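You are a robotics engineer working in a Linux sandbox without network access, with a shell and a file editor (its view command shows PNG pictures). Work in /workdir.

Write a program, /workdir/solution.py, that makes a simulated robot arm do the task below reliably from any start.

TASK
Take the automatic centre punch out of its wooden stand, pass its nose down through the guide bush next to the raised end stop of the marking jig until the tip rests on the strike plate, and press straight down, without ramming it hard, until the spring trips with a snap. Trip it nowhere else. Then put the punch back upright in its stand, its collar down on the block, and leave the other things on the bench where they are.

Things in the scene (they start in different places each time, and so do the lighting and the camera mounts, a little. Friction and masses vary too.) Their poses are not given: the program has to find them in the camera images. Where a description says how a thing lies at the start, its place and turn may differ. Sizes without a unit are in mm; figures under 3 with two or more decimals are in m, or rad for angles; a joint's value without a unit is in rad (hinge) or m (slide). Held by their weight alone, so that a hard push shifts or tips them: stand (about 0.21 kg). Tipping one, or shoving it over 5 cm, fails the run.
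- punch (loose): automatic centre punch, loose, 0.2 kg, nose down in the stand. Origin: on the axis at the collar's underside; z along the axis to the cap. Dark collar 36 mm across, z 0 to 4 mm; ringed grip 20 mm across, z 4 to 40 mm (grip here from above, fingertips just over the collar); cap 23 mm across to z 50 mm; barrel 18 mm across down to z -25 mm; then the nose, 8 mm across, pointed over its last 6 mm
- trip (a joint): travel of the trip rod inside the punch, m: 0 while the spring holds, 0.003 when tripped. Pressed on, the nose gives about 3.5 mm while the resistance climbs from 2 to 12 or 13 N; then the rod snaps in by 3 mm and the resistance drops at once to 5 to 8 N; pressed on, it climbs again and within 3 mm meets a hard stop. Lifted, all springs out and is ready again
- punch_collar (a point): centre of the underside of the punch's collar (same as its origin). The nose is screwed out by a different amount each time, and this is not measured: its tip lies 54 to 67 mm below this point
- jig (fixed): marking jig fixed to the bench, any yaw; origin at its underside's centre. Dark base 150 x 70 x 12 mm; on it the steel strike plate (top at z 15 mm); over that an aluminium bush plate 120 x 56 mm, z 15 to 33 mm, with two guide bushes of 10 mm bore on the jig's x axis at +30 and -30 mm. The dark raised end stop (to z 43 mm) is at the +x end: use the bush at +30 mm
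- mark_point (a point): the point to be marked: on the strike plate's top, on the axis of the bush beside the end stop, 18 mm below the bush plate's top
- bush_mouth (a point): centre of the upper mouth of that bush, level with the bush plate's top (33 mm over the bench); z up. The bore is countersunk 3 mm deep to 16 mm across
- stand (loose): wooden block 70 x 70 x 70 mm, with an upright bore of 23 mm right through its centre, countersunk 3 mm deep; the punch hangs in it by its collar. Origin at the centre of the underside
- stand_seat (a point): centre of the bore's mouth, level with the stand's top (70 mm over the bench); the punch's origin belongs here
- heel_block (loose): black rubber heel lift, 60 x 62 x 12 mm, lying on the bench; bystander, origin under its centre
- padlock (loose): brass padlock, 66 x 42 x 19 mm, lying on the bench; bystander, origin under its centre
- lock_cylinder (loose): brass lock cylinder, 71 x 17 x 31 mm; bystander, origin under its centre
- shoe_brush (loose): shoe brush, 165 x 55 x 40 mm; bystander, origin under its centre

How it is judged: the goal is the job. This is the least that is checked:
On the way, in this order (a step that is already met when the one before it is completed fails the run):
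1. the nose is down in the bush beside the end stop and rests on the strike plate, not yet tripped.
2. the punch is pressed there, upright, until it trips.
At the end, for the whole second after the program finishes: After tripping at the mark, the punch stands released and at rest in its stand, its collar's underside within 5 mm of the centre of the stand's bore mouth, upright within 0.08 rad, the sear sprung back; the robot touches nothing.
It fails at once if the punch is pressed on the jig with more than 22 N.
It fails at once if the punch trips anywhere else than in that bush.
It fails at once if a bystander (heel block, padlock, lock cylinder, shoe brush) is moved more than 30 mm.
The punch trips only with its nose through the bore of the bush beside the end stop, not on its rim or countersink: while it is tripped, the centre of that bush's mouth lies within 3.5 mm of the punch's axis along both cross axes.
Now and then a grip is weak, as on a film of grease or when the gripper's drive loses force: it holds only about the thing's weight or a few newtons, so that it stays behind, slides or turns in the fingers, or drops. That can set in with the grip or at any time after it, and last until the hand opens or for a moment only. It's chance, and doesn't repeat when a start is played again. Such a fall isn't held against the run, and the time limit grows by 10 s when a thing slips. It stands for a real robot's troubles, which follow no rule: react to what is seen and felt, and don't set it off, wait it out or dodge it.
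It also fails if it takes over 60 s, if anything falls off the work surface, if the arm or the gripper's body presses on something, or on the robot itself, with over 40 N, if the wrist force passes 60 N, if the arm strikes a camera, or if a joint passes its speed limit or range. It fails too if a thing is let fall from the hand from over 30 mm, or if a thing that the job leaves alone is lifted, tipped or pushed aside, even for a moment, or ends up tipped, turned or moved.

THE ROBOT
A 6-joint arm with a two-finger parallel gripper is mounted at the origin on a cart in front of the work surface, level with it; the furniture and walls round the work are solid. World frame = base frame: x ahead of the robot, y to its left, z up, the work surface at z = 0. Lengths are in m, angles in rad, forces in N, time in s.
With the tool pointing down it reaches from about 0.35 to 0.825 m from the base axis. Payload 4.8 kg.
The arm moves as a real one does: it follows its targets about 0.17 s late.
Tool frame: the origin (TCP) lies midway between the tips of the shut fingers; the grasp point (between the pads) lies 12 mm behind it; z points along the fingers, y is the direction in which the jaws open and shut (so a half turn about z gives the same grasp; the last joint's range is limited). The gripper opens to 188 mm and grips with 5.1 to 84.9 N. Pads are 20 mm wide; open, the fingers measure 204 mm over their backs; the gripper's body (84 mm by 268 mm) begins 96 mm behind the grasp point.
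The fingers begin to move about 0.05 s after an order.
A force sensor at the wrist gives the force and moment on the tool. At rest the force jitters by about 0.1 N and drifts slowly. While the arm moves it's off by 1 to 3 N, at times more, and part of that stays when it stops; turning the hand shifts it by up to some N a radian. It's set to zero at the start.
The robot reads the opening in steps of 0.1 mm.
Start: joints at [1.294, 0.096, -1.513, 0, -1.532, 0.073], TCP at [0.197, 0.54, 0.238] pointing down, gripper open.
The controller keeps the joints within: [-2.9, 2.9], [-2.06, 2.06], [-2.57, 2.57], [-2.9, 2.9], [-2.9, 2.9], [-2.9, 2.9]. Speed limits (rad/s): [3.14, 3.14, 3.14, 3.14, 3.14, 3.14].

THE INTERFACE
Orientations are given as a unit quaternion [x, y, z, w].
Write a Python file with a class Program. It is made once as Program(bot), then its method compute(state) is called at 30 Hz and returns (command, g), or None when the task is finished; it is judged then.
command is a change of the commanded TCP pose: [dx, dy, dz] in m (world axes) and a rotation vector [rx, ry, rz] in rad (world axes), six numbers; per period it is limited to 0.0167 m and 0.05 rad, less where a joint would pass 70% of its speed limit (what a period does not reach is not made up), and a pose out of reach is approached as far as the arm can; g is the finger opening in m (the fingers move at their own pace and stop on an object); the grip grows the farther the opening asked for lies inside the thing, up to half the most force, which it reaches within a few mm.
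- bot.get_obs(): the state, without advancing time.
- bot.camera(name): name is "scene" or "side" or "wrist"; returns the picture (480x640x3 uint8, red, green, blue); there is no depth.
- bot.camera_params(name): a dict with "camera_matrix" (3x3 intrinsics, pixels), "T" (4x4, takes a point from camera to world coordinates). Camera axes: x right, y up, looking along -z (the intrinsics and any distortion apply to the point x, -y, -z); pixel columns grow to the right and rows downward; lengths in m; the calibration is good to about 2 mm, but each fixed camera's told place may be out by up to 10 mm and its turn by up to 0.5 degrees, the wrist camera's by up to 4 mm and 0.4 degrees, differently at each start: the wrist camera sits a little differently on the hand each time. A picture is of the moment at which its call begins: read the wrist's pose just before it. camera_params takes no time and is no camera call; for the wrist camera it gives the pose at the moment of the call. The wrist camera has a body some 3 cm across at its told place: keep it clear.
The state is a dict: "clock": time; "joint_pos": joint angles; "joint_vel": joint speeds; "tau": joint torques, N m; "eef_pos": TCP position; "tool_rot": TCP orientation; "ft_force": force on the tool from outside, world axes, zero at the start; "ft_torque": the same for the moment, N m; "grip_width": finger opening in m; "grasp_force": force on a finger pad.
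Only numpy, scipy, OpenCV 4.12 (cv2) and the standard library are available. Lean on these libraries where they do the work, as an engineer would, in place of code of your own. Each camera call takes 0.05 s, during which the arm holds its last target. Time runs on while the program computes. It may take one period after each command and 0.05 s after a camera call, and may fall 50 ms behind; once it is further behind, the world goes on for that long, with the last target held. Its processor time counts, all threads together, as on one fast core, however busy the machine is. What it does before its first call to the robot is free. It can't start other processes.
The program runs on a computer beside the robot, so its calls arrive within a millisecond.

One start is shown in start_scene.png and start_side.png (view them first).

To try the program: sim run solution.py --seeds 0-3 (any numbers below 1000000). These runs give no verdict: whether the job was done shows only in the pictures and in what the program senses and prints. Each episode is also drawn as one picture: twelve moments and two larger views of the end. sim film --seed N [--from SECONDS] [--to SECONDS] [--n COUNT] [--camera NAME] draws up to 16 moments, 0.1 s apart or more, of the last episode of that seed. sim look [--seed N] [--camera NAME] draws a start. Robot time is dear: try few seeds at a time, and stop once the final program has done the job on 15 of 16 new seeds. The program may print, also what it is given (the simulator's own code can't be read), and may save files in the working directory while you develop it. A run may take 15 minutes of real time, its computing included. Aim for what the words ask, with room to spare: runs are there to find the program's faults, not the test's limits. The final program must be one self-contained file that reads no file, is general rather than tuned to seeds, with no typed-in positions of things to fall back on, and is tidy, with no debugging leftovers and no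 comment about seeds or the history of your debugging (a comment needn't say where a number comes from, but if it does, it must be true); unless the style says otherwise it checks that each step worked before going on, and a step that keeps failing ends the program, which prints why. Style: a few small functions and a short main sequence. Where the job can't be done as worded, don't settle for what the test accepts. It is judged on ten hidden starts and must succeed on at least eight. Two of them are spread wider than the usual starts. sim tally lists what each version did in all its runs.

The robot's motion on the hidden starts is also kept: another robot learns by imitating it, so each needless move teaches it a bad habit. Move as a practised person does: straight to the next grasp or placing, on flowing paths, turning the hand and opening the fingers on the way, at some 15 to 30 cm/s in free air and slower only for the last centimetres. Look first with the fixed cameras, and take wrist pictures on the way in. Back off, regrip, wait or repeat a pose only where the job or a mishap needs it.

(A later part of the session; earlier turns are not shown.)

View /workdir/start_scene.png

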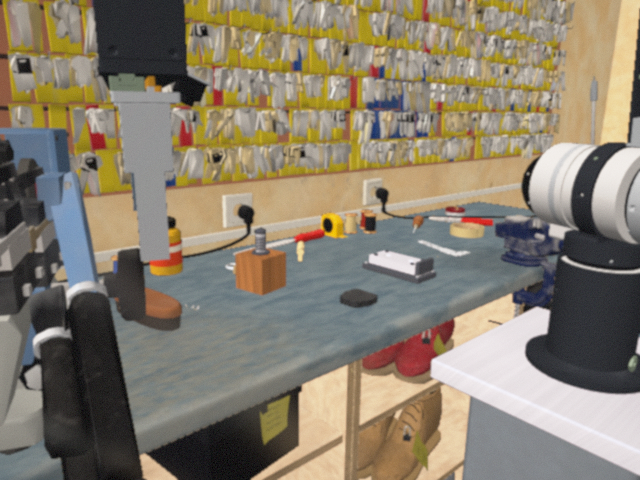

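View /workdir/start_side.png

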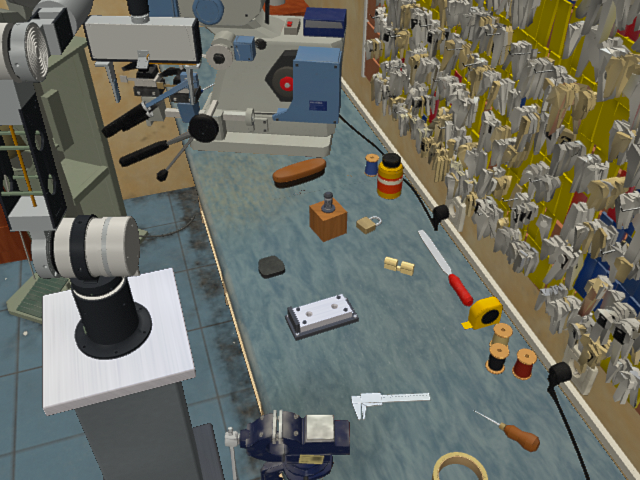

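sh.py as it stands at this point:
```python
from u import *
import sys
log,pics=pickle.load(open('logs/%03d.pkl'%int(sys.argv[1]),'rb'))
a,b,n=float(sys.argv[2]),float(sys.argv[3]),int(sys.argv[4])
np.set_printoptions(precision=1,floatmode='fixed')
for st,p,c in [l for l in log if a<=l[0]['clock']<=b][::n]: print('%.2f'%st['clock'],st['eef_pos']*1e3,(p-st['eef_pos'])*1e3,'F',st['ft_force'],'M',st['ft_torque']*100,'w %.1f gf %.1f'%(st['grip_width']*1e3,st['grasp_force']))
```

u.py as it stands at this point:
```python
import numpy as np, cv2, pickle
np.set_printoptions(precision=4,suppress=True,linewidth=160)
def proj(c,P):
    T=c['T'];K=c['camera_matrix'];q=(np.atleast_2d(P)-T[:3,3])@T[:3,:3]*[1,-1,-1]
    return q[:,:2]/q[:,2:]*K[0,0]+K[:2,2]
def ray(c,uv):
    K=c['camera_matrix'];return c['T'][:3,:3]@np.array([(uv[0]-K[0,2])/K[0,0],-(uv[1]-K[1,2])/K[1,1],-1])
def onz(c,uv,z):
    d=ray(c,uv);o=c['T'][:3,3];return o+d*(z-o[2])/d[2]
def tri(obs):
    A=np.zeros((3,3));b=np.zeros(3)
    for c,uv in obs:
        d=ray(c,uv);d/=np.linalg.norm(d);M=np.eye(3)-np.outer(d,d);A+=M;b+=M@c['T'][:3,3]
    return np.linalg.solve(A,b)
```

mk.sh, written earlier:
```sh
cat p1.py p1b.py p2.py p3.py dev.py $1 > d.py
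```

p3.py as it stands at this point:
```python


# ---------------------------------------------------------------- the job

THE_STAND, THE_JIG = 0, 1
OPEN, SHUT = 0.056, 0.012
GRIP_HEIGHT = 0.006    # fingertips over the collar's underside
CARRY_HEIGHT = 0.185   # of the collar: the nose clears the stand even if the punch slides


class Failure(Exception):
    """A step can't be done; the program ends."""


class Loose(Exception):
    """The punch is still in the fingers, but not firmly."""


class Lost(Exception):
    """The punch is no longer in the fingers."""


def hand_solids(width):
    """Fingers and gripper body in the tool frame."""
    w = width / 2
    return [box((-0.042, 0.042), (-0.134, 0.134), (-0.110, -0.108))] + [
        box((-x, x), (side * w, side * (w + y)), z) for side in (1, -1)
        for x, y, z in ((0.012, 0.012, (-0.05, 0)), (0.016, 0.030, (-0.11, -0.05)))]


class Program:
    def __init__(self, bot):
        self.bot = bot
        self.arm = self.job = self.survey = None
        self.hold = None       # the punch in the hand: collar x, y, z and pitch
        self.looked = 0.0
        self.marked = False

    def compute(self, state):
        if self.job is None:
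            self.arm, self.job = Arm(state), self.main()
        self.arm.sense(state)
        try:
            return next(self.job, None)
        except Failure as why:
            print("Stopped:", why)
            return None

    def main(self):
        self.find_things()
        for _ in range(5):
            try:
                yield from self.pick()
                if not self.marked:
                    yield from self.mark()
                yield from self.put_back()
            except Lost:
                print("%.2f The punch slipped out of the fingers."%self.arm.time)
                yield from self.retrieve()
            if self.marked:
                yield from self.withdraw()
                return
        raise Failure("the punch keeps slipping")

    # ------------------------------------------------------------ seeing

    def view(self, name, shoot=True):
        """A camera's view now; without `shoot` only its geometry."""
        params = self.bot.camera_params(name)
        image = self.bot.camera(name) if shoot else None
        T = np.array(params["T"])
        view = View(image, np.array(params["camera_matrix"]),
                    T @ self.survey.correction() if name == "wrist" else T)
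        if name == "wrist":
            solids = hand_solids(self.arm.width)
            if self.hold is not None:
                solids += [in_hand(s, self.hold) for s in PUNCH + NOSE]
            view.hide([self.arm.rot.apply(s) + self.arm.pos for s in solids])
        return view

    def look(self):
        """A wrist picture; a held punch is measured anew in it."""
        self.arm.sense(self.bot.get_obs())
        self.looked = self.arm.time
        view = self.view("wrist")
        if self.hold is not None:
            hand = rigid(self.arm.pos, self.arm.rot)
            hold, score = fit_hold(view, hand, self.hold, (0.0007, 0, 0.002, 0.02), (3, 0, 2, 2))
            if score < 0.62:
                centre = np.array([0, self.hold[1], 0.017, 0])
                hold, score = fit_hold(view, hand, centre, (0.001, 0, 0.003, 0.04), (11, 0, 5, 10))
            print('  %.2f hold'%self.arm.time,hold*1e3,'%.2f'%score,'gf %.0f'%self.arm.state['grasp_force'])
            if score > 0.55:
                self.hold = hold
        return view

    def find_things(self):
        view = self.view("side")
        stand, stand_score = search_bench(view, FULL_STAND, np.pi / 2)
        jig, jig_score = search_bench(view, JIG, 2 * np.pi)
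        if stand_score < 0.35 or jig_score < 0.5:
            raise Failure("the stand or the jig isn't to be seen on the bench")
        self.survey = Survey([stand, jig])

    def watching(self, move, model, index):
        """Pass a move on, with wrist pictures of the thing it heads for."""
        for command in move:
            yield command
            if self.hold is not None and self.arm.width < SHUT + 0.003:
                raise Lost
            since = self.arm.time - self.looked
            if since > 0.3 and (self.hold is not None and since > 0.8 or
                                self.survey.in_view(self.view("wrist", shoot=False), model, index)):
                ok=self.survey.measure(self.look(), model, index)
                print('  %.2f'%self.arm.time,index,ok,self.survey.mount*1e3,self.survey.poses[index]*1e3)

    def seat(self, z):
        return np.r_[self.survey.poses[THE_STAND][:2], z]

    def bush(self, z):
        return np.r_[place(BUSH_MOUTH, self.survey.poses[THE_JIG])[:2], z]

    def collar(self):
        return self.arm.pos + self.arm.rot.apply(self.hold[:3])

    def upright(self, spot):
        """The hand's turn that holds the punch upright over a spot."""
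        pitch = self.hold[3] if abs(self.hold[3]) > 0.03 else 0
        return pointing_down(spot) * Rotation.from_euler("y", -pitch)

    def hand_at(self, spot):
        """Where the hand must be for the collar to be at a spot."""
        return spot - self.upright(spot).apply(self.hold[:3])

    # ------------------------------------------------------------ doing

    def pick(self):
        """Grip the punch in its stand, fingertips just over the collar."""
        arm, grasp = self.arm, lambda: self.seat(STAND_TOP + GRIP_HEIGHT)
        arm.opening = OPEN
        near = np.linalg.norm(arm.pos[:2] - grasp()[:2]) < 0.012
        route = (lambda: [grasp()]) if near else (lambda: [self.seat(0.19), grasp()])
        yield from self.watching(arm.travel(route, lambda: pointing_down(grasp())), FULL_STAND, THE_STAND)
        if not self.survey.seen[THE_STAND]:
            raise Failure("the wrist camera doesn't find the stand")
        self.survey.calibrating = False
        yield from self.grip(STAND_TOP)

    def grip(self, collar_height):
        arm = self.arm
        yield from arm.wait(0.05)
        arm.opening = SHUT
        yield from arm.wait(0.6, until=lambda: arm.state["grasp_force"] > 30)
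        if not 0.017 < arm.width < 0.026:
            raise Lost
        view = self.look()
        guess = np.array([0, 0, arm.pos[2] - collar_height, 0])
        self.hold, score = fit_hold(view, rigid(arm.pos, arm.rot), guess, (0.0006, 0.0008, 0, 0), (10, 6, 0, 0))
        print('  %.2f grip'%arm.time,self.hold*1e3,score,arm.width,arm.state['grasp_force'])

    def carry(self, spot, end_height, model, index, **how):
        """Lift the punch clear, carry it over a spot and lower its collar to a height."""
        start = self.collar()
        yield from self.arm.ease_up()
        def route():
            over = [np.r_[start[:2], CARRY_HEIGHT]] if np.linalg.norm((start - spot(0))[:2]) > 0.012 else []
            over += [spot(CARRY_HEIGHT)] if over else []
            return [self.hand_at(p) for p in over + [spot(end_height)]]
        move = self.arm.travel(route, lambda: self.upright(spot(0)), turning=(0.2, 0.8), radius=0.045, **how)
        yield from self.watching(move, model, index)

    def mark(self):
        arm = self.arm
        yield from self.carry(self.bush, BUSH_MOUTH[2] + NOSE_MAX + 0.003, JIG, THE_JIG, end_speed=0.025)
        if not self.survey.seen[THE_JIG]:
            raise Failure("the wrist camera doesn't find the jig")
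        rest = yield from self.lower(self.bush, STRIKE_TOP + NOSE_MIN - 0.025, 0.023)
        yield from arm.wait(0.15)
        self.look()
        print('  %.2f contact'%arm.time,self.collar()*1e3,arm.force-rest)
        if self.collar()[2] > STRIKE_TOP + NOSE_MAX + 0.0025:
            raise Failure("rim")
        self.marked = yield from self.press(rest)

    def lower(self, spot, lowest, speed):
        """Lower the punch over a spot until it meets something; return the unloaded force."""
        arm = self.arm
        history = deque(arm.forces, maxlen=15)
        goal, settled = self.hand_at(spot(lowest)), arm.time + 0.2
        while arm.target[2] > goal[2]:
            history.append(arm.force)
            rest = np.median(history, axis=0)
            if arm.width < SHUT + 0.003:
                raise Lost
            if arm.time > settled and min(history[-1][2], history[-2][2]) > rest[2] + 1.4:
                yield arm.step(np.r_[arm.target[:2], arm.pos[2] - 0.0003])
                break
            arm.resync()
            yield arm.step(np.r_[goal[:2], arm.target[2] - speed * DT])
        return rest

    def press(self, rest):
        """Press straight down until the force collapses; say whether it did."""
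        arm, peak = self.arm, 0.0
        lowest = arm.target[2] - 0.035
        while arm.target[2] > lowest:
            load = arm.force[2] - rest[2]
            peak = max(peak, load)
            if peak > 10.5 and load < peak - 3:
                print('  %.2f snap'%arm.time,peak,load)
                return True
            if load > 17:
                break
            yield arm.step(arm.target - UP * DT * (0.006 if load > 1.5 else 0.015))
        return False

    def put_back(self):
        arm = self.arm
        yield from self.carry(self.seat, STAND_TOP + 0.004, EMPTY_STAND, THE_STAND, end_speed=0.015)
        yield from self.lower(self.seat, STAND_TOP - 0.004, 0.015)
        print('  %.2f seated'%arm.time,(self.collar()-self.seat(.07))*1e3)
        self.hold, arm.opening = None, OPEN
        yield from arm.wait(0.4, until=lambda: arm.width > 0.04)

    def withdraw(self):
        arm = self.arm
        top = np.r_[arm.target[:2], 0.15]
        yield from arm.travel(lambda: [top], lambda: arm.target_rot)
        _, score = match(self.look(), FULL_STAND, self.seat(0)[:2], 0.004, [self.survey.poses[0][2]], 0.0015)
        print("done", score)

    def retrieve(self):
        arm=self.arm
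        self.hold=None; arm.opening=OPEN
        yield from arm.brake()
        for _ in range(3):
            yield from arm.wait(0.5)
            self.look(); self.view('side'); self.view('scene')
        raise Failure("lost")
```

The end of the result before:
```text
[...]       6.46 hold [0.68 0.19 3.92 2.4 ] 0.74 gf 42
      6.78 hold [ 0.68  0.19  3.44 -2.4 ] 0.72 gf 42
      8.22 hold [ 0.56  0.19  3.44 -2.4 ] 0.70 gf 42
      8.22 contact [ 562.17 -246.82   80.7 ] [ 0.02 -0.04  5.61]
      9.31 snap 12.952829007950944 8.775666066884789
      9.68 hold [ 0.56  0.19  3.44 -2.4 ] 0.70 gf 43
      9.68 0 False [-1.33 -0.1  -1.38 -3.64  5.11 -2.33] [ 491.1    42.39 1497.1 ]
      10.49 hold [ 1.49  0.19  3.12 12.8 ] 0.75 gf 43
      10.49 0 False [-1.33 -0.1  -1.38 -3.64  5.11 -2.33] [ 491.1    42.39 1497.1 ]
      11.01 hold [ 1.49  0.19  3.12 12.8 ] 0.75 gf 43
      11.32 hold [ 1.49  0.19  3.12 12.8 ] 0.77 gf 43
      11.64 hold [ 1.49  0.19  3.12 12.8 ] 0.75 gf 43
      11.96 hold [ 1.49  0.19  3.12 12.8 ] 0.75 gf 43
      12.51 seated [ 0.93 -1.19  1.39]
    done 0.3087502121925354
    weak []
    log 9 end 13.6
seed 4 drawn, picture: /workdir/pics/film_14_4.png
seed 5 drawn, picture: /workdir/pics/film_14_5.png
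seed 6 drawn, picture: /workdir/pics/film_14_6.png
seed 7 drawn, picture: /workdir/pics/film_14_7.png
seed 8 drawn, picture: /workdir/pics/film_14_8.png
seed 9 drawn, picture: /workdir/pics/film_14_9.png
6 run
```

```bash
cd /workdir; python3 sh.py 6 3.85 4.9 1; python3 sh.py 7 4.4 5.0 1; python3 sh.py 5 12.9 14.2 2; python3 -c "
from u import *
o=[]
for k,ts in ((5,(14.5,)),(9,(13.6,)),(8,(3.02,)),(7,(7.72,)),(6,(6.64,)),(5,(1.43,))):
  log,pics=pickle.load(open('logs/%03d.pkl'%k,'rb'))
  for t in ts: o.append(min(pics,key=lambda p:abs(p[1]['clock']-t))[3][:,:,::-1])
cv2.imwrite('m.png',np.vstack([np.hstack(o[:3]),np.hstack(o[3:])]))"
```

View /workdir/m.png

```text
3.88 [676.1 175.0  74.8] [ 0.1 -0.2  1.2] F [-0.1  1.0  0.9] M [-7.7 -1.8 -0.1] w 22.0 gf 1.1
3.91 [676.2 175.1  74.8] [ 0.0 -0.3  2.1] F [0.1 0.3 0.5] M [-0.5  1.6 -1.5] w 20.2 gf 42.6
3.99 [676.1 175.0  74.8] [ 0.0 -0.3  2.9] F [0.2 0.0 1.0] M [-11.9  -2.3  -1.3] w 20.1 gf 42.6
4.03 [676.2 175.1  74.8] [ 0.0 -0.3  3.6] F [ 0.2 -0.1  1.1] M [-13.5  -1.4   0.5] w 20.1 gf 42.6
4.06 [676.2 175.1  74.8] [ 0.0 -0.3  4.3] F [0.3 0.2 1.0] M [-11.4  -4.2   0.9] w 20.7 gf 18.3
4.09 [676.1 175.1  74.8] [ 0.0 -0.4  4.8] F [0.3 0.1 1.0] M [-13.8  -3.8  -0.9] w 21.3 gf 6.8
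4.12 [676.1 175.2  74.8] [ 0.1 -0.4  5.2] F [0.4 0.1 1.1] M [-12.1  -4.0  -0.5] w 21.5 gf 4.9
4.16 [676.1 175.2  74.8] [ 0.1 -0.4  5.6] F [ 0.2 -0.1  1.1] M [-12.9  -4.2  -0.5] w 21.5 gf 4.5
4.19 [676.1 175.2  74.8] [ 0.1 -0.4  5.8] F [ 0.8 -0.2  0.8] M [-11.1 -11.2  -0.3] w 21.5 gf 4.3
4.22 [675.9 175.2  74.8] [ 0.3 -0.4  6.0] F [1.3 0.4 0.9] M [ -4.8 -14.3  -0.2] w 21.5 gf 4.3
4.26 [675.4 175.1  74.9] [ 0.8 -0.3  6.0] F [0.8 0.2 0.6] M [ -4.4 -10.4  -0.6] w 21.5 gf 4.4
4.29 [675.0 175.0  74.9] [ 1.2 -0.3  6.4] F [0.8 0.0 0.4] M [ -5.9 -12.3   1.3] w 21.5 gf 4.3
4.33 [674.7 174.9  74.9] [ 1.5 -0.1  7.1] F [ 0.8 -0.1  0.8] M [ -6.3 -13.1   0.6] w 21.5 gf 4.3
4.36 [674.4 174.8  74.9] [ 1.8 -0.0  8.2] F [0.8 0.2 0.9] M [ -3.9 -13.1  -0.2] w 21.5 gf 4.3
4.39 [674.1 174.8  74.9] [2.1 0.0 9.8] F [0.5 0.1 0.2] M [ -4.4 -10.3   1.2] w 21.5 gf 4.1
4.42 [673.8 174.7  75.0] [ 2.4  0.1 11.7] F [ 0.7  0.2 -0.6] M [-2.7 -7.9 -0.3] w 21.5 gf 4.1
4.46 [673.7 174.7  75.4] [ 2.5  0.1 14.0] F [ 0.1  0.1 -1.2] M [-6.1 -2.8 -0.7] w 21.5 gf 4.3
4.49 [673.7 174.7  76.2] [ 2.5  0.1 16.7] F [ 0.3  0.3 -1.7] M [-3.6 -3.6 -0.1] w 21.5 gf 4.3
4.53 [673.9 174.7  77.6] [ 2.3  0.1 19.5] F [ 0.3  0.3 -1.7] M [-5.8 -2.1  0.0] w 21.5 gf 4.3
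4.56 [674.2 174.9  79.7] [ 1.9 -0.1 22.6] F [ 0.2  1.5 -3.4] M [ 0.9 -1.6 -0.3] w 20.3 gf 42.6
4.59 [674.6 175.1  82.3] [ 1.6 -0.3 26.1] F [ 0.4  0.9 -3.4] M [-1.9 -1.8 -0.9] w 20.1 gf 42.5
4.62 [675.0 175.2  85.4] [ 1.2 -0.4 29.9] F [ 0.6  0.7 -3.4] M [ 2.4 -1.6 -0.2] w 20.1 gf 42.5
4.66 [675.4 175.3  89.4] [ 0.7 -0.4 33.8] F [ 1.4  0.8 -3.6] M [ 1.1 -0.4 -1.1] w 20.1 gf 42.5
4.69 [675.9 175.5  94.0] [ 0.3 -0.6 37.9] F [ 0.9 -0.2 -3.1] M [-2.2 -1.8  0.3] w 20.1 gf 42.5
4.72 [676.3 175.7  99.3] [-0.5 -0.8 42.2] F [ 1.1  0.3 -3.4] M [ 1.4 -1.8  0.2] w 20.1 gf 42.5
4.81 [677.3 175.9 115.6] [-2.0 -1.4 36.1] F [ 0.5 -0.7 -0.3] M [-2.1  1.0  0.4] w 20.1 gf 42.5
4.84 [678.0 176.1 122.0] [-3.2 -2.8 39.6] F [1.5 0.9 1.1] M [ 0.6 -2.1 -0.2] w 20.1 gf 42.5
4.88 [678.3 176.3 127.6] [-4.7 -5.9 43.6] F [ 2.5  2.3 -1.2] M [  7.2 -16.8   0.6] w 20.1 gf 42.5
4.40 [487.8 176.1 132.8] [ -3.2 -12.8  45.9] F [ 1.4  0.4 -3.4] M [ 4.4 -1.5  0.6] w 20.2 gf 42.4
4.43 [487.3 175.6 139.6] [ -3.9 -20.4  44.7] F [ 1.4  0.7 -2.8] M [-2.4 -0.9 -1.5] w 20.2 gf 42.4
4.47 [487.0 175.0 147.5] [ -5.1 -29.2  40.1] F [-0.1  2.0 -2.5] M [ 2.0 -0.4 -0.6] w 20.1 gf 42.4
4.50 [486.7 174.2 155.9] [ -6.2 -38.2  33.2] F [ 0.7  1.3 -1.8] M [  5.4 -11.0  -1.4] w 20.1 gf 42.4
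4.53 [485.9 172.9 164.2] [ -6.8 -46.8  25.3] F [-0.2  1.0 -0.3] M [  3.3 -11.2  -0.1] w 20.2 gf 42.4
4.57 [485.2 169.2 171.6] [ -7.5 -53.1  17.8] F [-0.8  6.7  0.5] M [79.1 17.8 -0.7] w 20.3 gf 31.7
4.60 [485.0 161.8 177.8] [ -8.8 -55.6  11.6] F [2.2 0.8 0.2] M [ 0.5 -9.0  0.9] w 20.8 gf 17.1
4.63 [484.1 154.1 182.6] [ -9.4 -57.9   6.8] F [ 1.7  0.2 -2.2] M [-5.7 -2.6 -0.3] w 21.0 gf 14.8
4.67 [483.3 146.5 187.1] [-10.0 -60.2   2.3] F [ 0.6  1.6 -0.9] M [10.9  4.1  0.7] w 21.0 gf 14.3
4.70 [483.3 138.0 190.6] [-11.4 -61.7  -1.2] F [ 0.7  1.0 -0.2] M [ 4.5 -2.1 -0.4] w 20.2 gf 42.5
4.73 [482.8 129.0 192.7] [-12.3 -62.6  -3.3] F [1.4 2.2 0.2] M [  4.6 -17.1  -1.4] w 20.1 gf 42.5
4.77 [481.4 119.5 193.8] [-12.4 -63.0  -4.4] F [-1.1  0.7 -1.1] M [ 2.5 -3.7  0.5] w 20.1 gf 42.4
4.80 [479.9 109.7 194.4] [-12.3 -63.2  -5.0] F [-0.9  0.3 -3.2] M [ 0.4 -0.2 -0.7] w 20.1 gf 42.4
4.83 [478.5  99.8 194.8] [-12.3 -63.3  -5.4] F [-0.4  0.4 -2.6] M [-4.2 -2.1 -1.3] w 20.1 gf 42.4
4.87 [477.1  89.9 195.1] [-12.4 -63.3  -5.7] F [-1.4  1.2 -1.7] M [-1.1 -1.9 -0.7] w 20.1 gf 42.4
4.90 [475.7  80.0 195.2] [-12.4 -63.3  -5.8] F [-0.0  1.8 -2.6] M [-2.7 -3.6 -0.3] w 20.1 gf 42.4
4.93 [474.3  70.0 195.2] [-12.5 -63.3  -5.8] F [-0.5  1.1 -2.3] M [-1.8 -0.5 -0.9] w 20.1 gf 42.4
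4.97 [472.9  60.0 195.0] [-12.5 -63.2  -5.6] F [-1.1  1.2 -3.2] M [-0.5 -2.6 -1.8] w 20.1 gf 42.4
5.00 [471.5  49.9 194.8] [-12.5 -63.1  -5.4] F [-0.9  0.8 -3.4] M [-0.3 -2.0 -2.0] w 20.1 gf 42.4
12.96 [464.3 197.3  95.5] [  0.8  -1.4 -12.4] F [-0.6  0.4 -2.7] M [-1.6 -0.0  0.4] w 20.2 gf 42.4
13.03 [464.4 196.4  89.9] [  0.8  -0.5 -10.2] F [ 0.1 -0.0 -1.9] M [-1.8  2.9  1.1] w 20.2 gf 42.4
13.09 [465.1 195.8  85.4] [ 0.1  0.1 -7.2] F [ 0.0 -0.2 -1.7] M [-0.1 -3.4  1.1] w 20.2 gf 42.4
13.16 [465.3 194.9  81.2] [-0.1  0.9 -4.0] F [-0.3 -0.3 -2.7] M [-1.4 -1.9  0.8] w 20.2 gf 42.4
13.22 [465.4 194.3  78.2] [-0.2  1.6 -2.0] F [-0.3 -0.6 -2.8] M [-2.8 -0.5 -0.7] w 20.2 gf 42.4
13.29 [465.6 194.1  76.4] [-0.4  1.8 -1.4] F [ 0.7 -0.6 -2.3] M [-1.5 -0.7  1.6] w 20.2 gf 42.4
13.36 [465.9 194.1  75.3] [-0.7  1.8 -1.6] F [ 0.3 -0.6  1.0] M [-2.7  9.4  0.7] w 20.2 gf 42.5
13.43 [466.0 194.1  75.2] [-0.8  1.8 -0.2] F [-0.3 -0.4  5.6] M [ 7.9  8.8 -0.5] w 20.1 gf 42.5
13.49 [466.2 194.1  75.1] [-1.0  1.8 -0.1] F [ 0.3 -0.3  4.7] M [-7.3 -2.1 -0.4] w 21.0 gf 2.4
13.56 [466.6 193.6  74.4] [-1.4  2.3  0.5] F [ 1.0 -2.4  1.7] M [-23.1 -13.1   7.9] w 31.5 gf 0.3
13.62 [467.2 191.8  74.2] [-2.0  4.1  1.1] F [-0.1 -0.3  3.1] M [-9.5 -0.3 -1.2] w 46.3 gf 1.1
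13.69 [468.1 189.0  74.2] [-2.9  6.8  2.7] F [ 0.8 -3.5  3.9] M [-45.7 -21.1  -5.5] w 53.6 gf 1.9
13.76 [467.8 189.9  74.0] [-2.6  5.9  6.2] F [ 1.3 -3.4  4.4] M [-41.6 -21.8  -0.7] w 55.4 gf 2.6
13.82 [467.2 191.6  74.0] [-2.0  4.3 12.0] F [ 1.2 -2.8  4.6] M [-43.9 -25.8  -1.1] w 55.8 gf 2.3
13.89 [466.0 194.0  74.0] [-0.9  1.9 21.1] F [ 2.7 -1.6  3.1] M [-26.5 -46.7  -0.1] w 56.0 gf 2.3
13.96 [461.2 196.5  75.0] [ 3.9 -0.7 31.6] F [-0.7 -0.4 -2.9] M [-4.0  0.5  2.1] w 56.0 gf 0.0
14.03 [457.2 197.8  81.4] [ 8.0 -1.9 35.6] F [-1.2 -0.5 -2.2] M [-1.9  0.8 -0.6] w 56.0 gf 0.0
14.09 [458.0 200.3  92.1] [ 7.2 -4.4 34.0] F [-0.7  0.2 -0.1] M [0.7 0.8 0.0] w 56.0 gf 0.0
14.16 [460.8 202.9 103.7] [ 4.4 -7.0 30.0] F [-1.7  1.8  0.4] M [15.8  7.3 -0.7] w 56.0 gf 0.0
```

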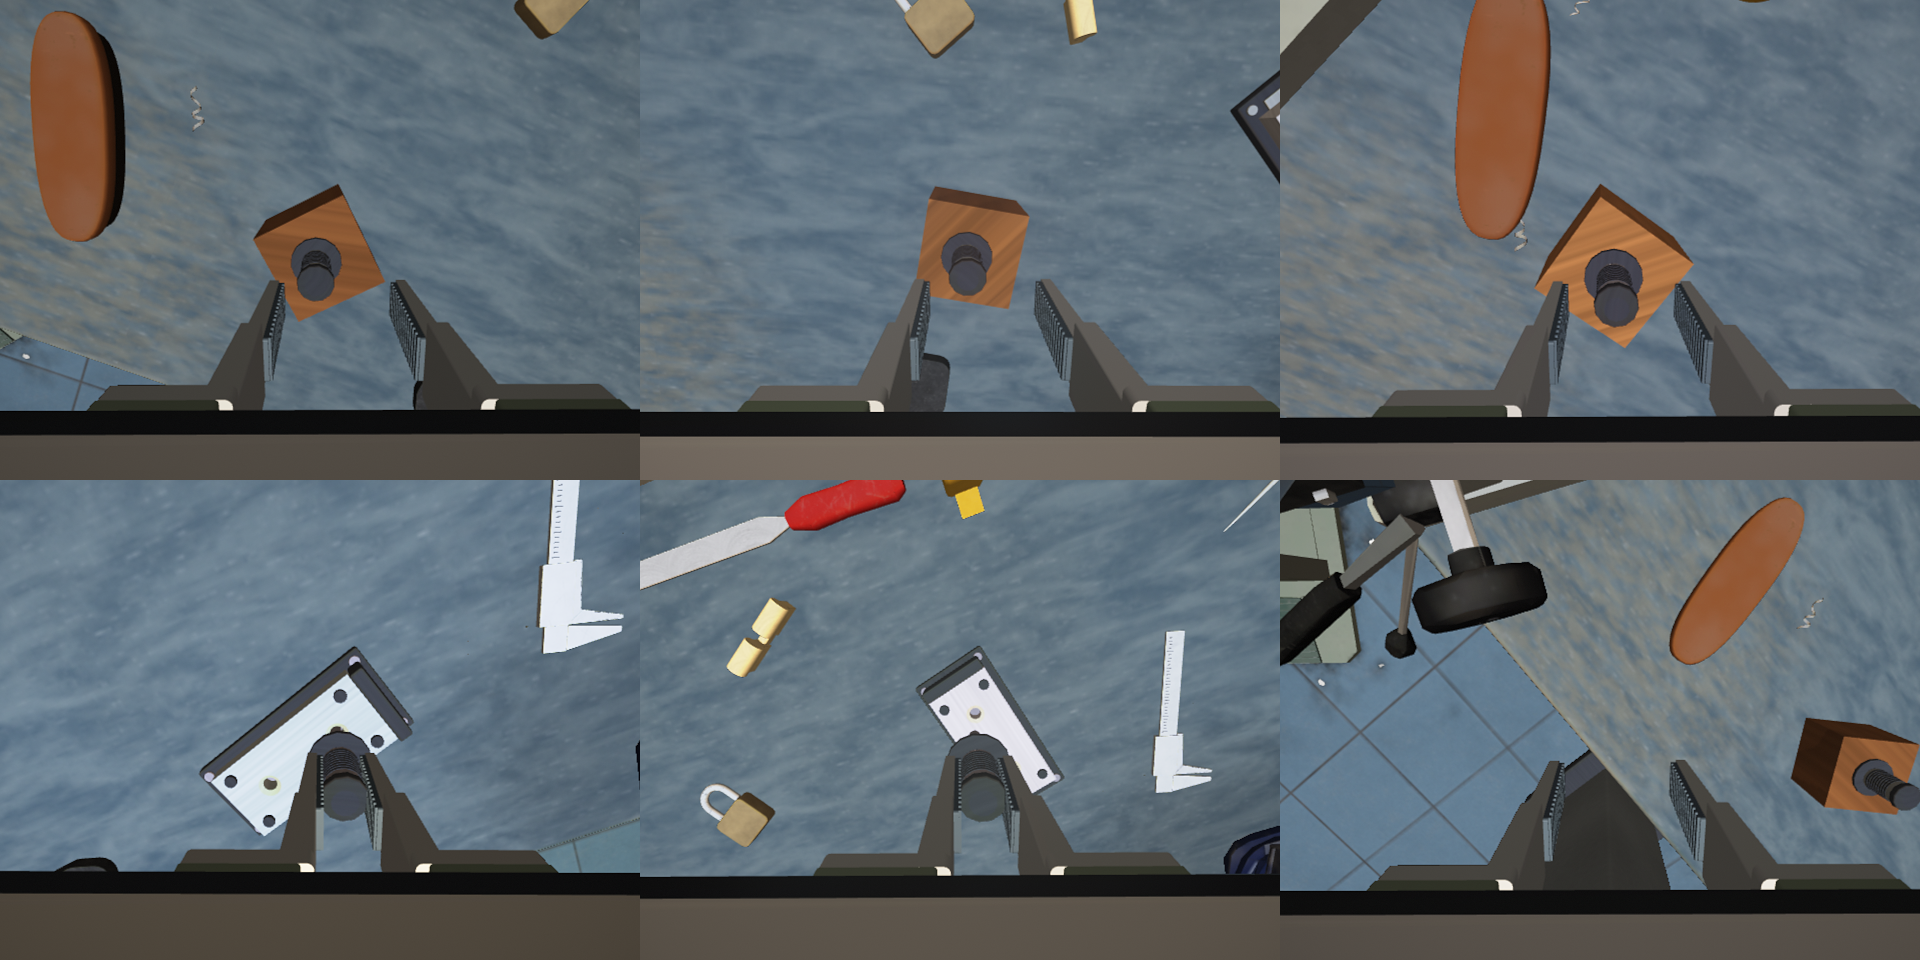

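```bash
cd /workdir; python3 - <<'E'
s=open('p3.py').read()
s=s.replace("GRIP_HEIGHT = 0.006 ","GRIP_HEIGHT = 0.0075").replace("CARRY_HEIGHT = 0.185","CARRY_HEIGHT = 0.170")
a=s.index("    def retrieve")
s=s[:a]+'''    def retrieve(self):
        arm=self.arm
        self.hold=None; arm.opening=OPEN
        p=arm.pos.copy()
        yield from arm.brake()
        for _ in range(4):
            yield from arm.wait(0.3)
            self.look(); self.view('side')
        yield from arm.travel(lambda:[np.r_[p[:2],.12]],lambda:arm.target_rot)
        yield from arm.wait(0.2)
        self.look()
        raise Failure("lost")
'''
open('p3.py','w').write(s)
E
cat > f1.py <<'E'
def fault(s,st,c):
    if s.hold is not None and not hasattr(s,'_t') and np.linalg.norm(st['eef_pos'][:2]-s.seat(0)[:2])>.08: s._t=st['clock']
    if hasattr(s,'_t') and st['clock']<s._t+.25: return c[0],.024
    return c
E
sh mk.sh f1.py; sim run d.py --seeds 6-8 | grep -v '^      '; python3 -c "
from u import *
o=[]
for k in (11,12,13):
  log,pics=pickle.load(open('logs/%03d.pkl'%k,'rb'))
  sd=[p[3] for p in pics if p[0]=='side'];w=[p[3] for p in pics if p[0]=='wrist']
  z=lambda i:cv2.resize(i[100:340,160:480],None,fx=2,fy=2)
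  o.append(np.hstack([z(sd[-1]),z(np.clip(cv2.absdiff(sd[-1],sd[0])*4.,0,255).astype('u1')),w[-2]])[:,:,::-1])
  print([(cv2.absdiff(a,b)[200:340,220:420].max(2)>20).sum() for a,b in zip(sd[1:],sd[2:])])
cv2.imwrite('m.png',np.vstack(o))"
```

View /workdir/m.png

```text
seed 6: ran (9.3 s, 0.2 s of it while the program computed)
  peaks (forces smoothed over 0.04 s; joint_speed as a share of its limit): {'wrist_N': 5.99, 'joint_speed': 0.18}
  printed:
    5.18 The punch slipped out of the fingers.
    Stopped: lost
    weak []
    log 11 end 8.0
seed 7: ran (9.29 s, 0.16 s of it while the program computed)
  peaks (forces smoothed over 0.04 s; joint_speed as a share of its limit): {'wrist_N': 6.2, 'joint_speed': 0.21}
  printed:
    5.14 The punch slipped out of the fingers.
    Stopped: lost
    weak []
    log 12 end 7.9
seed 8: ran (9.12 s, 0.15 s of it while the program computed)
  peaks (forces smoothed over 0.04 s; joint_speed as a share of its limit): {'wrist_N': 6.14, 'joint_speed': 0.18}
  printed:
    5.00 The punch slipped out of the fingers.
    Stopped: lost
    weak []
    log 13 end 7.8
seed 6 drawn, picture: /workdir/pics/film_17_6.png
seed 7 drawn, picture: /workdir/pics/film_17_7.png
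seed 8 drawn, picture: /workdir/pics/film_17_8.png
3 run
[np.int64(171), np.int64(28), np.int64(0)]
[np.int64(95), np.int64(5), np.int64(1)]
[np.int64(20), np.int64(25), np.int64(23)]
```

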